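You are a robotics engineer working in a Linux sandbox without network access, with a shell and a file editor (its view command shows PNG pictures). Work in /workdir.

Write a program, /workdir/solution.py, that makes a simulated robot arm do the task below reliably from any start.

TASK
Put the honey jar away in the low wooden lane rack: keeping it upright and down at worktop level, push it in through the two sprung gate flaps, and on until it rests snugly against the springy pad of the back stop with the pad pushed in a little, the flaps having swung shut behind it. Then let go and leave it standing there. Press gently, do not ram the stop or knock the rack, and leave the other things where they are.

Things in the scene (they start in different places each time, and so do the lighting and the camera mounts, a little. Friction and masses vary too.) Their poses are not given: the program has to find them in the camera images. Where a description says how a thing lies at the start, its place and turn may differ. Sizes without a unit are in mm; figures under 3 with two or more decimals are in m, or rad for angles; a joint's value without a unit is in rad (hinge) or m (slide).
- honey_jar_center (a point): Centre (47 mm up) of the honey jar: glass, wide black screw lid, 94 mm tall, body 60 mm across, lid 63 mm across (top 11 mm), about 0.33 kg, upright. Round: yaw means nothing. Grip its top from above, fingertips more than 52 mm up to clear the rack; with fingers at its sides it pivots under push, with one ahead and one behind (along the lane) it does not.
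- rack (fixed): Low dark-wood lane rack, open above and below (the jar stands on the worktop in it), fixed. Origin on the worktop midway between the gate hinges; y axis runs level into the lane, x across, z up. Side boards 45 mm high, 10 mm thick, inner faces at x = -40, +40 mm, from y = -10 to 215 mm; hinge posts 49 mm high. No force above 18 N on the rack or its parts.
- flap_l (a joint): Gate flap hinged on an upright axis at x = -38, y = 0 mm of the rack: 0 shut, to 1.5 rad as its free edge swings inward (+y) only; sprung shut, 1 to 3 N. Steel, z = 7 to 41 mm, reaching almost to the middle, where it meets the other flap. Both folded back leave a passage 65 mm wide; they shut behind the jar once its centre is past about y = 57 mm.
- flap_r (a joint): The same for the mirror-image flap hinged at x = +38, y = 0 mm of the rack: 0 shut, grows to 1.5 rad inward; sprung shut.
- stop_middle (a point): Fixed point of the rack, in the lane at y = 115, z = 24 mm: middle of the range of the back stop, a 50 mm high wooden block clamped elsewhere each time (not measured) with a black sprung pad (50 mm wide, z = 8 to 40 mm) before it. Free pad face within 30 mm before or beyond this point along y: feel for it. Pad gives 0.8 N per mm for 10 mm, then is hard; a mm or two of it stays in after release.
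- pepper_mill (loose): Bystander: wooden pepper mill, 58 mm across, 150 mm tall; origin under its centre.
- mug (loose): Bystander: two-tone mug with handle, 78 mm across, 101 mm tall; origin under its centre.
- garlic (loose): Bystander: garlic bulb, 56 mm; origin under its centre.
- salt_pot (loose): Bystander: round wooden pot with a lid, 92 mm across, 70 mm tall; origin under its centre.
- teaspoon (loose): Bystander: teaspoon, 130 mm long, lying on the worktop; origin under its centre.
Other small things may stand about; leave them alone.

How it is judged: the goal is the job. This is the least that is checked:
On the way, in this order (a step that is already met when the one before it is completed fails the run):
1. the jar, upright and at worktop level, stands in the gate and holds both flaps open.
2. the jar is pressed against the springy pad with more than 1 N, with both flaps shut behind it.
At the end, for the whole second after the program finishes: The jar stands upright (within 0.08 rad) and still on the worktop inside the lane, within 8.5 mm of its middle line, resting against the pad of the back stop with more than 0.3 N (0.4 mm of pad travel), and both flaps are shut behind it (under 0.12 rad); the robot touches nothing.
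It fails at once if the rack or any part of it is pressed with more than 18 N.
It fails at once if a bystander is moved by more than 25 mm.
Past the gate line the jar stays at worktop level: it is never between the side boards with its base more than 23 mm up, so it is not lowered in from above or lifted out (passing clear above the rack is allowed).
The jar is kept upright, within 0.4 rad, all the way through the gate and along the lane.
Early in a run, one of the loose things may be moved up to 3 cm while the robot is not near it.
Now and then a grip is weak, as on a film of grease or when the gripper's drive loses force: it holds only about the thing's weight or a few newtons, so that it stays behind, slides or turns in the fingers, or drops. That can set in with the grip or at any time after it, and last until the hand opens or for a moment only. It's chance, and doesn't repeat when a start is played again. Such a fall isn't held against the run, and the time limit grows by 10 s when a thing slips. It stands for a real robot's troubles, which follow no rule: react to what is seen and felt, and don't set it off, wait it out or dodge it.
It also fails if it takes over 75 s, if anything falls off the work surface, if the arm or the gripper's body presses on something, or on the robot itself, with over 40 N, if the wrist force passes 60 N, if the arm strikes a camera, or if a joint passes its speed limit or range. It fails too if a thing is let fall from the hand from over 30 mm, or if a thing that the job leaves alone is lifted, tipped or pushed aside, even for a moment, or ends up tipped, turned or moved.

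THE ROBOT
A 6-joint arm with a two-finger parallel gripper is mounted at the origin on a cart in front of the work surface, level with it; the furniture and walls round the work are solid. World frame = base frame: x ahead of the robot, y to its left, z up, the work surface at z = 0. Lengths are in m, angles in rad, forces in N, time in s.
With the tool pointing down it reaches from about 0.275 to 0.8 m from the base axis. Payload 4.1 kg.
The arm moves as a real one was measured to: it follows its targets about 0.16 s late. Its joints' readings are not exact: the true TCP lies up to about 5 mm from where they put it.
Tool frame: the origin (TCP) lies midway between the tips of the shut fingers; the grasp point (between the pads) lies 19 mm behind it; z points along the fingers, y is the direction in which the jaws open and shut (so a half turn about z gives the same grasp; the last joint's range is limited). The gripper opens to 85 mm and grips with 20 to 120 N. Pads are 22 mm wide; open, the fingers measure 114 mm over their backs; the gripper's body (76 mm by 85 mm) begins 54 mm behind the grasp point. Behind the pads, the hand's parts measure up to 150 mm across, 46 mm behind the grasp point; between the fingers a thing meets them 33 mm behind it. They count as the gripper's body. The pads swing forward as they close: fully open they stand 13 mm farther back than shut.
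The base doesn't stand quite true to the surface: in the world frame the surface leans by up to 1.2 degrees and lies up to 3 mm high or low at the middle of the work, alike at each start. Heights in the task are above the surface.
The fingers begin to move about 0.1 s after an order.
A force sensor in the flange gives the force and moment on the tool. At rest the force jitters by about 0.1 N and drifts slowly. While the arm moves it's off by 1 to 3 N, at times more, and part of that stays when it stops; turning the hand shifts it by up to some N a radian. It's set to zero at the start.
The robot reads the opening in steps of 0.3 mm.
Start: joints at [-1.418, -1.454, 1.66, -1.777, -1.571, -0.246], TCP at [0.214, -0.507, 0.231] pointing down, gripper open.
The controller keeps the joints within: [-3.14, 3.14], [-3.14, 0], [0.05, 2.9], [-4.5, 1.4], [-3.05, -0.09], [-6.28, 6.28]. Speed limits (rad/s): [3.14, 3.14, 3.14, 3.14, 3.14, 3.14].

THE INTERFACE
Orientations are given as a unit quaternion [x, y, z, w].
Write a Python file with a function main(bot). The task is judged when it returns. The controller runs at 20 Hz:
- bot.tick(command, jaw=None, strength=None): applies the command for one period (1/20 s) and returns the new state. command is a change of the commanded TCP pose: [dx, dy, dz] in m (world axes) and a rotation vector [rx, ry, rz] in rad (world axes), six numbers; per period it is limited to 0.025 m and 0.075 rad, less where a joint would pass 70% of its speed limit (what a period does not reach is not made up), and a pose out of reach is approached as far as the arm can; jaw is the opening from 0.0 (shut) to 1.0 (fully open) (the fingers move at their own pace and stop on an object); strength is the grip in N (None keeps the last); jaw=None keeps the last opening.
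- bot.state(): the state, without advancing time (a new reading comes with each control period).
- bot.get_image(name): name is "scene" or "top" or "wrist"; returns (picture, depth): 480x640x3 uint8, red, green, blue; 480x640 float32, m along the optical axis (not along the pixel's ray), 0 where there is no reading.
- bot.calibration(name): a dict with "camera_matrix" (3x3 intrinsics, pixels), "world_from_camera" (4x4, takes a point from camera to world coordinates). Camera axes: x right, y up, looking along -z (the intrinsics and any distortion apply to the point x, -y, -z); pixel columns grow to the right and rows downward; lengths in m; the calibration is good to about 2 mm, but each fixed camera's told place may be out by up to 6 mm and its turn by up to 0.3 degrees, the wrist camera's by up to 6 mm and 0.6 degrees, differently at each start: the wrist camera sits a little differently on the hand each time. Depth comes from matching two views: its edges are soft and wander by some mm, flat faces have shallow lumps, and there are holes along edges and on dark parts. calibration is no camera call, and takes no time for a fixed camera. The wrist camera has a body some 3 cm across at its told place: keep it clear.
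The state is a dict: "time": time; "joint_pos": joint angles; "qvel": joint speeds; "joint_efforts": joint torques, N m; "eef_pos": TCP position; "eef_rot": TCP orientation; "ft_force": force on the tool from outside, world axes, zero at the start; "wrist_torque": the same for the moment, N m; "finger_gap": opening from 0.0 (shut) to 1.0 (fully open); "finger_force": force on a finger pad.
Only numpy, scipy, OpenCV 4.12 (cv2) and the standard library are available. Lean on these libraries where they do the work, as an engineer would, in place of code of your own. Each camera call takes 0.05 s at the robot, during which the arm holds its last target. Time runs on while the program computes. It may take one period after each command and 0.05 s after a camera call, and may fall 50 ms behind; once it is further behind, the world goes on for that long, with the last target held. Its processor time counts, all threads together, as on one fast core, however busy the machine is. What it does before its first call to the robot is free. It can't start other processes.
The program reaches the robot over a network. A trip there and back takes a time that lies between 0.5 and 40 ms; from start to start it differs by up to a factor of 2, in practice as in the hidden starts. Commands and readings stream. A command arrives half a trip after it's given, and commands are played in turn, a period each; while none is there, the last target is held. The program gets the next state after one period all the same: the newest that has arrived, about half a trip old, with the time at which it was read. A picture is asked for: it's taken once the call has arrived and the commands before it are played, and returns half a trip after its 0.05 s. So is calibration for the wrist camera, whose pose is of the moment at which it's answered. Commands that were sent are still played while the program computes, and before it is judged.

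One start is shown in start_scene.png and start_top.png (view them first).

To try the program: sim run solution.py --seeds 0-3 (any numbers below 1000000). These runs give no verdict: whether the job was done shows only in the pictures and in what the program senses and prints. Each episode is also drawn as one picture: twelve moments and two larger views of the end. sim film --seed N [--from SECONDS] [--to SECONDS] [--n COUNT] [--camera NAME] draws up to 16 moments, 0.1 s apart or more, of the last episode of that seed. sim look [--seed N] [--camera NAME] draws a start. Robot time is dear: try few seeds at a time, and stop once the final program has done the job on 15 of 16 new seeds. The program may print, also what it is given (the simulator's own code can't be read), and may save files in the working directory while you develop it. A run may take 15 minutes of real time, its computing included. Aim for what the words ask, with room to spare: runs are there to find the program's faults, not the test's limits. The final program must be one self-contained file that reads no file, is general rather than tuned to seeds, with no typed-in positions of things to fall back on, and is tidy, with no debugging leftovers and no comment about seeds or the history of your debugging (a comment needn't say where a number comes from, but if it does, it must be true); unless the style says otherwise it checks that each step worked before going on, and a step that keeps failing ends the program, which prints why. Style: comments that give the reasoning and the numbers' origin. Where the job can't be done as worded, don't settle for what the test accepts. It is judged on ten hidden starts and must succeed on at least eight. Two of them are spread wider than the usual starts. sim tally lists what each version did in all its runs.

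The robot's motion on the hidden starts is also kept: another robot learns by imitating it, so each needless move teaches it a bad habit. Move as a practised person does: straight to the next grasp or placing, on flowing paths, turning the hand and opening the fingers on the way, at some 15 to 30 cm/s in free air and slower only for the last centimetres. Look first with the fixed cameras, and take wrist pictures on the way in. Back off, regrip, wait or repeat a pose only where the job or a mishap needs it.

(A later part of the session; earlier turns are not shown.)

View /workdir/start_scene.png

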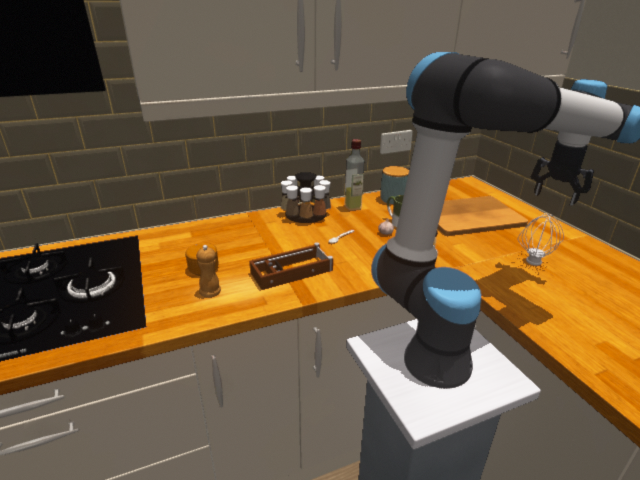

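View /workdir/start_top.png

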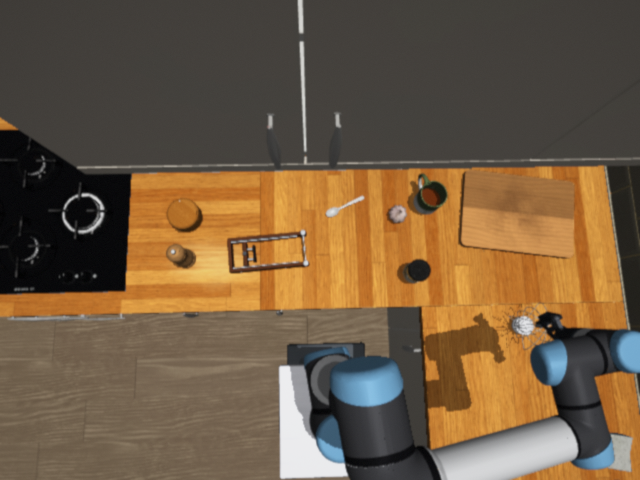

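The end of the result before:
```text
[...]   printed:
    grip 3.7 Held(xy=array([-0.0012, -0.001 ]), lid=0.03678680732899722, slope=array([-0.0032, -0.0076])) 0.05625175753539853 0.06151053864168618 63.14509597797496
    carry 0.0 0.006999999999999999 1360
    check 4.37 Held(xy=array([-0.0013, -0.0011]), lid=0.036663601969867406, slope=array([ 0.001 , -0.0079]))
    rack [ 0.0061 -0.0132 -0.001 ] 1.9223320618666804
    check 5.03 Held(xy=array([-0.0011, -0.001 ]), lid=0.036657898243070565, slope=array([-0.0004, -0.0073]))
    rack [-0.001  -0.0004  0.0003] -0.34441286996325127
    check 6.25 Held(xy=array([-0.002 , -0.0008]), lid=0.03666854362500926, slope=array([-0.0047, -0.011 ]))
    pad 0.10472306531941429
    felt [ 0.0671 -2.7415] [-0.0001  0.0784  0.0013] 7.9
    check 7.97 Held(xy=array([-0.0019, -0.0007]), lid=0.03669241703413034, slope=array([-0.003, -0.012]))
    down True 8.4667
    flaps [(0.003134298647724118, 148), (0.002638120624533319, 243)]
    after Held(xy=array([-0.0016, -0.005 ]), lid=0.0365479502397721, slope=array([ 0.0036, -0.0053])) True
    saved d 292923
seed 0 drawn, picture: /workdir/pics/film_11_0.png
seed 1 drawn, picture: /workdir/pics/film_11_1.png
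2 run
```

```bash
cd /workdir; cat > lg.py <<'E'
import sys,pickle,numpy as np,cv2
from scipy.spatial.transform import Rotation as R
np.set_printoptions(precision=2,suppress=True)
d=pickle.load(open(f'data/d_{sys.argv[1]}.pkl','rb'));L=d['log']
H=(R.from_quat(L[-1]['eef_rot'])*R.from_euler('x',np.pi)).inv();p0=L[-1]['eef_pos']
for l in L:
    if float(sys.argv[2])<l['time']<float(sys.argv[3]): print('%.2f'%l['time'],(H.apply(l['eef_pos']-p0)*1e3).round(1),'F',H.apply(l['ft_force']).round(1),'T',H.apply(l['wrist_torque']).round(2),'%.1f %.0f'%(l['finger_gap']*85,l['finger_force']))
im=[i['p'][...,::-1] for i in d['im'][-6:]]
cv2.imwrite('m.png',np.vstack([np.hstack(im[:3]),np.hstack(im[3:])]))
E
python3 lg.py 293128 5.3 10.6
```

View /workdir/m.png

View /workdir/pics/film_11_0.png

```text
5.33 [   0.9 -171.1  -51.7] F [-7.5 -3.5 -4.4] T [0.02 0.27 0.06] 61.5 66
5.38 [   0.9 -168.3  -51.9] F [-7.3 -3.5 -3.1] T [-0.03  0.23  0.06] 61.5 66
5.43 [   0.8 -166.1  -52.6] F [-7.1 -4.8 -3.8] T [-0.13  0.23  0.05] 61.5 66
5.48 [   0.7 -163.9  -53.6] F [-7.2 -5.  -3.9] T [-0.14  0.24  0.06] 61.5 66
5.53 [   0.7 -161.5  -54.4] F [-6.9 -4.9 -3.8] T [-0.15  0.23  0.05] 61.5 66
5.65 [   0.6 -155.8  -55.6] F [-7.8 -4.2 -3.5] T [-0.06  0.24  0.05] 61.5 66
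5.70 [   0.5 -154.1  -55.8] F [-7.  -5.1 -3.8] T [-0.18  0.21  0.06] 61.5 66
5.75 [   0.2 -152.   -56. ] F [-6.8 -4.9 -3.4] T [-0.14  0.21  0.05] 61.5 66
5.80 [  -0.1 -149.6  -56.2] F [-7.1 -4.4 -3.9] T [-0.14  0.25  0.07] 61.5 66
5.85 [  -0.3 -146.9  -56.3] F [-6.9 -4.4 -4.1] T [-0.12  0.23  0.06] 61.5 66
5.90 [  -0.5 -144.1  -56.4] F [-7.  -5.6 -3.2] T [-0.14  0.23  0.06] 61.5 66
5.95 [  -0.7 -141.3  -56.4] F [-6.2 -5.6 -3.6] T [-0.47  0.21  0.06] 61.5 66
6.00 [  -0.7 -138.4  -56.5] F [-6.6 -4.8 -3.4] T [-0.49  0.23  0.07] 61.5 66
6.05 [  -0.8 -135.4  -56.5] F [-7.4 -5.9 -3.7] T [-0.56  0.23  0.06] 61.5 66
6.10 [  -0.8 -132.5  -56.5] F [-7.2 -5.2 -3.8] T [-0.61  0.23  0.06] 61.5 66
6.15 [  -0.9 -129.5  -56.5] F [-7.1 -6.  -3.4] T [-0.66  0.21  0.07] 61.5 66
6.20 [  -0.9 -126.5  -56.5] F [-6.6 -7.3 -3.5] T [-0.97  0.14  0.1 ] 61.5 66
6.25 [  -0.8 -123.6  -56.5] F [-6.9 -7.9 -3.8] T [-1.08 -0.01  0.09] 61.5 66
6.30 [  -0.8 -120.7  -56.5] F [-7.9 -9.4 -3.7] T [-1.45  0.26  0.05] 61.5 66
6.35 [  -0.9 -117.7  -56.5] F [-7.5 -8.6 -3.2] T [-1.35  0.29  0.04] 61.5 66
6.40 [  -0.9 -114.7  -56.6] F [-7.6 -8.3 -4.1] T [-1.23  0.33  0.05] 61.5 66
6.45 [  -0.9 -111.7  -56.6] F [-7.8 -7.3 -3.9] T [-1.09  0.34  0.06] 61.5 66
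6.50 [  -0.9 -108.6  -56.6] F [-8.4 -7.7 -3.9] T [-0.97  0.35  0.05] 61.5 66
6.55 [  -0.9 -105.6  -56.6] F [-7.7 -8.2 -4.1] T [-1.04  0.14  0.09] 61.5 66
6.60 [  -0.9 -102.7  -56.6] F [-8.1 -8.  -3.9] T [-1.02  0.45  0.08] 61.5 66
6.65 [ -0.9 -99.6 -56.6] F [-6.7 -6.5 -4.1] T [-0.79  0.24  0.07] 61.5 66
6.70 [ -0.8 -96.7 -56.5] F [-5.9 -6.7 -3.5] T [-0.94  0.17  0.07] 61.5 66
6.75 [ -0.8 -93.6 -56.5] F [-5.8 -7.1 -3.5] T [-0.9  -0.19  0.12] 61.5 66
6.87 [ -0.9 -87.3 -56.5] F [-7.6 -5.8 -3.3] T [-0.73  0.28  0.08] 61.5 66
6.92 [ -0.9 -85.4 -56.6] F [-8.2 -6.6 -3. ] T [-0.77  0.33  0.07] 61.5 66
6.97 [ -0.8 -83.3 -56.6] F [-8.3 -6.9 -3.7] T [-0.78  0.43  0.06] 61.5 66
7.02 [ -0.6 -80.9 -56.7] F [-7.6 -7.6 -4. ] T [-0.97  0.29  0.09] 61.2 66
7.07 [ -0.4 -78.2 -56.7] F [-7.7 -6.7 -3.6] T [-0.78  0.23  0.07] 61.2 66
7.12 [ -0.3 -75.4 -56.7] F [-7.7 -6.1 -3.3] T [-0.78  0.24  0.07] 61.2 66
7.17 [ -0.3 -72.4 -56.7] F [-7.4 -3.8 -2.7] T [-0.16  0.29  0.05] 61.2 66
7.22 [ -0.2 -69.3 -56.7] F [-7.5 -3.  -4.1] T [0.12 0.23 0.06] 61.2 66
7.27 [ -0.2 -66.3 -56.7] F [-7.6 -3.5 -4. ] T [-0.01  0.18  0.02] 61.2 66
7.32 [ -0.2 -63.3 -56.7] F [-6.8 -3.9 -3.8] T [0.09 0.24 0.06] 61.2 66
7.37 [ -0.2 -60.3 -56.7] F [-7.3 -4.4 -3.7] T [-0.09  0.27  0.07] 61.2 66
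7.42 [ -0.2 -57.3 -56.7] F [-7.9 -5.  -3.7] T [-0.25  0.22  0.04] 61.2 66
7.47 [ -0.2 -54.3 -56.7] F [-7.1 -3.2 -4. ] T [0.06 0.21 0.03] 61.2 66
7.52 [ -0.2 -51.3 -56.7] F [-8.5 -3.9 -3.9] T [0.09 0.77 0.01] 61.2 66
7.57 [ -0.2 -48.3 -56.7] F [-7.2 -3.9 -4.1] T [-0.1   0.27  0.05] 61.2 66
7.62 [ -0.2 -45.4 -56.7] F [-7.  -4.2 -4.2] T [-0.11  0.22  0.06] 61.2 66
7.67 [ -0.2 -42.4 -56.7] F [-7.6 -4.  -4.5] T [-0.1   0.22  0.06] 61.2 66
7.72 [ -0.2 -39.4 -56.7] F [-7.1 -3.9 -4.2] T [-0.11  0.23  0.06] 61.2 66
7.77 [ -0.2 -36.4 -56.7] F [-7.3 -3.9 -3.8] T [-0.1   0.22  0.06] 61.2 66
7.82 [ -0.2 -33.4 -56.7] F [-7.  -4.2 -3.9] T [-0.14  0.23  0.05] 61.2 66
7.87 [ -0.2 -30.4 -56.7] F [-6.8 -4.2 -3.3] T [-0.1   0.22  0.05] 61.2 66
7.92 [ -0.2 -27.4 -56.7] F [-7.5 -3.  -3.4] T [-0.11  0.23  0.05] 61.2 66
7.97 [ -0.2 -24.4 -56.7] F [-7.4 -4.6 -3.6] T [-0.12  0.24  0.06] 61.2 66
8.02 [ -0.2 -21.4 -56.7] F [-7.2 -4.7 -3.8] T [-0.09  0.23  0.06] 61.2 66
8.07 [ -0.2 -18.5 -56.7] F [-7.6 -3.8 -3.8] T [-0.1   0.24  0.05] 61.2 66
8.12 [ -0.2 -15.8 -56.7] F [-7.5 -4.1 -3.5] T [-0.08  0.23  0.05] 61.2 66
8.17 [ -0.2 -13.4 -56.7] F [-7.8 -4.4 -3.7] T [-0.08  0.23  0.06] 61.2 66
8.22 [ -0.2 -11.3 -56.7] F [-7.8 -4.1 -3.4] T [-0.08  0.24  0.06] 61.2 66
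8.27 [ -0.2  -9.6 -56.7] F [-7.4 -4.1 -3.8] T [-0.07  0.25  0.05] 61.2 66
8.32 [ -0.2  -8.3 -56.8] F [-7.4 -4.4 -3.2] T [-0.08  0.22  0.05] 61.2 66
8.37 [ -0.2  -7.3 -57. ] F [-7.2 -5.1 -3.8] T [-0.09  0.23  0.06] 61.2 66
8.42 [ -0.2  -6.5 -57.2] F [-7.6 -4.5 -3.5] T [-0.1   0.23  0.05] 61.2 66
8.47 [ -0.2  -5.8 -57.4] F [-7.4 -5.2 -3.2] T [-0.27  0.24  0.06] 61.2 66
8.52 [ -0.2  -5.1 -57.5] F [-7.4 -5.3 -3.1] T [-0.41  0.25  0.07] 61.2 66
8.57 [ -0.2  -4.5 -57.6] F [-7.1 -5.7 -2.9] T [-0.52  0.27  0.07] 61.2 66
8.62 [ -0.2  -4.  -57.6] F [-7.3 -7.  -2.8] T [-0.65  0.3   0.06] 61.2 66
8.67 [ -0.2  -3.4 -57.7] F [-7.6 -7.1 -2.6] T [-0.77  0.33  0.07] 61.2 66
8.72 [ -0.1  -2.8 -57.7] F [-7.4 -7.3 -1.7] T [-0.88  0.35  0.07] 61.2 66
8.77 [ -0.1  -2.2 -57.7] F [-7.1 -7.4 -2. ] T [-1.01  0.37  0.07] 61.2 66
8.82 [ -0.1  -1.7 -57.7] F [-8.  -7.7 -2. ] T [-1.11  0.41  0.09] 61.2 66
8.87 [ -0.1  -1.2 -57.7] F [-8.  -8.  -1.5] T [-1.19  0.42  0.1 ] 61.2 66
8.92 [ -0.1  -0.9 -57.7] F [-8.  -8.4 -1.1] T [-1.24  0.42  0.1 ] 61.2 66
8.97 [ -0.1  -0.7 -57.7] F [-8.1 -8.9 -0.9] T [-1.29  0.45  0.09] 61.2 66
9.07 [ -0.1  -0.5 -57.7] F [-8.1 -9.  -1. ] T [-1.33  0.46  0.11] 61.2 66
9.12 [ -0.1  -0.5 -57.7] F [-8.1 -8.8 -0.7] T [-1.32  0.46  0.11] 61.2 66
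9.18 [ -0.1  -0.4 -57.8] F [-8.1 -9.  -0.5] T [-1.32  0.46  0.1 ] 61.2 66
9.22 [ -0.1  -0.4 -57.9] F [-8.  -9.2 -1. ] T [-1.32  0.41  0.09] 61.2 66
9.28 [ -0.1  -0.4 -58.1] F [-7.8 -8.7 -0.3] T [-1.33  0.37  0.1 ] 61.2 66
9.32 [ -0.1  -0.4 -58.4] F [-7.6 -8.6 -0.6] T [-1.32  0.34  0.08] 61.2 66
9.38 [ -0.   -0.4 -58.6] F [-8.  -9.2  3.2] T [-1.45  0.54  0.11] 61.2 67
9.43 [  0.1  -0.4 -58.6] F [ -9.7 -10.    6.8] T [-1.61  0.92  0.13] 61.5 67
9.47 [  0.1  -0.4 -58.6] F [ -9.7 -10.    6.4] T [-1.62  0.98  0.13] 61.5 67
9.53 [  0.1  -0.4 -58.6] F [-9.1 -9.6  4.1] T [-1.52  0.8   0.12] 61.2 67
9.57 [ -0.1  -0.4 -58.8] F [-7.6 -8.7 -2.4] T [-1.34  0.29  0.09] 62.4 15
9.62 [ -0.   -0.4 -58.8] F [-6.9 -7.1 -0. ] T [-0.86  0.22  0.07] 63.4 1
9.68 [  0.   -0.3 -58.7] F [-7.4 -7.6 -0.6] T [-0.81  0.23  0.07] 64.6 1
9.72 [ -0.   -0.2 -58.7] F [-7.4 -7.2 -1. ] T [-0.74  0.23  0.06] 65.5 1
9.78 [ -0.   -0.2 -58.7] F [-7.3 -7.1 -0.8] T [-0.67  0.24  0.07] 66.4 1
9.82 [ -0.   -0.2 -58.7] F [-7.1 -6.4 -1.1] T [-0.53  0.24  0.06] 67.4 1
9.88 [ -0.   -0.2 -58.7] F [-7.2 -6.  -1.3] T [-0.47  0.22  0.07] 68.6 1
9.93 [ -0.   -0.1 -58.7] F [-7.2 -5.8 -1. ] T [-0.37  0.27  0.05] 69.5 0
9.97 [ -0.   -0.1 -58.7] F [-7.4 -6.  -0.9] T [-0.37  0.25  0.06] 70.4 1
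10.03 [ -0.   -0.1 -58.7] F [-7.7 -4.7 -0.4] T [-0.13  0.27  0.06] 75.0 0
10.07 [ -0.   -0.  -58.6] F [-7.6 -4.7  0.2] T [-0.11  0.26  0.07] 81.5 0
10.19 [  0.   -0.  -58.6] F [-7.2 -4.3  0.2] T [-0.11  0.25  0.05] 84.9 0
10.24 [ -0.1  -0.  -58.4] F [-7.6 -4.3 -0. ] T [-0.11  0.25  0.06] 84.9 0
10.29 [ -0.1  -0.  -57.5] F [-7.1 -4.7 -0.7] T [-0.11  0.25  0.06] 84.9 0
10.34 [ -0.1  -0.1 -55.4] F [-7.4 -4.5 -1.6] T [-0.11  0.25  0.06] 84.9 0
10.39 [ -0.2  -0.1 -51.9] F [-7.4 -3.5 -2.3] T [-0.09  0.26  0.06] 84.9 0
10.44 [ -0.1  -0.1 -46.9] F [-8.  -2.9 -1.4] T [-0.09  0.26  0.06] 84.9 0
10.49 [ -0.   -0.  -40.7] F [-6.8 -4.7 -1.1] T [-0.1   0.26  0.06] 84.9 0
10.54 [  0.1   0.  -34.1] F [-6.1 -4.2 -0.2] T [-0.1   0.26  0.06] 84.9 0
10.59 [  0.2   0.1 -27.7] F [-7.  -3.7 -0.1] T [-0.09  0.24  0.06] 84.9 0
```

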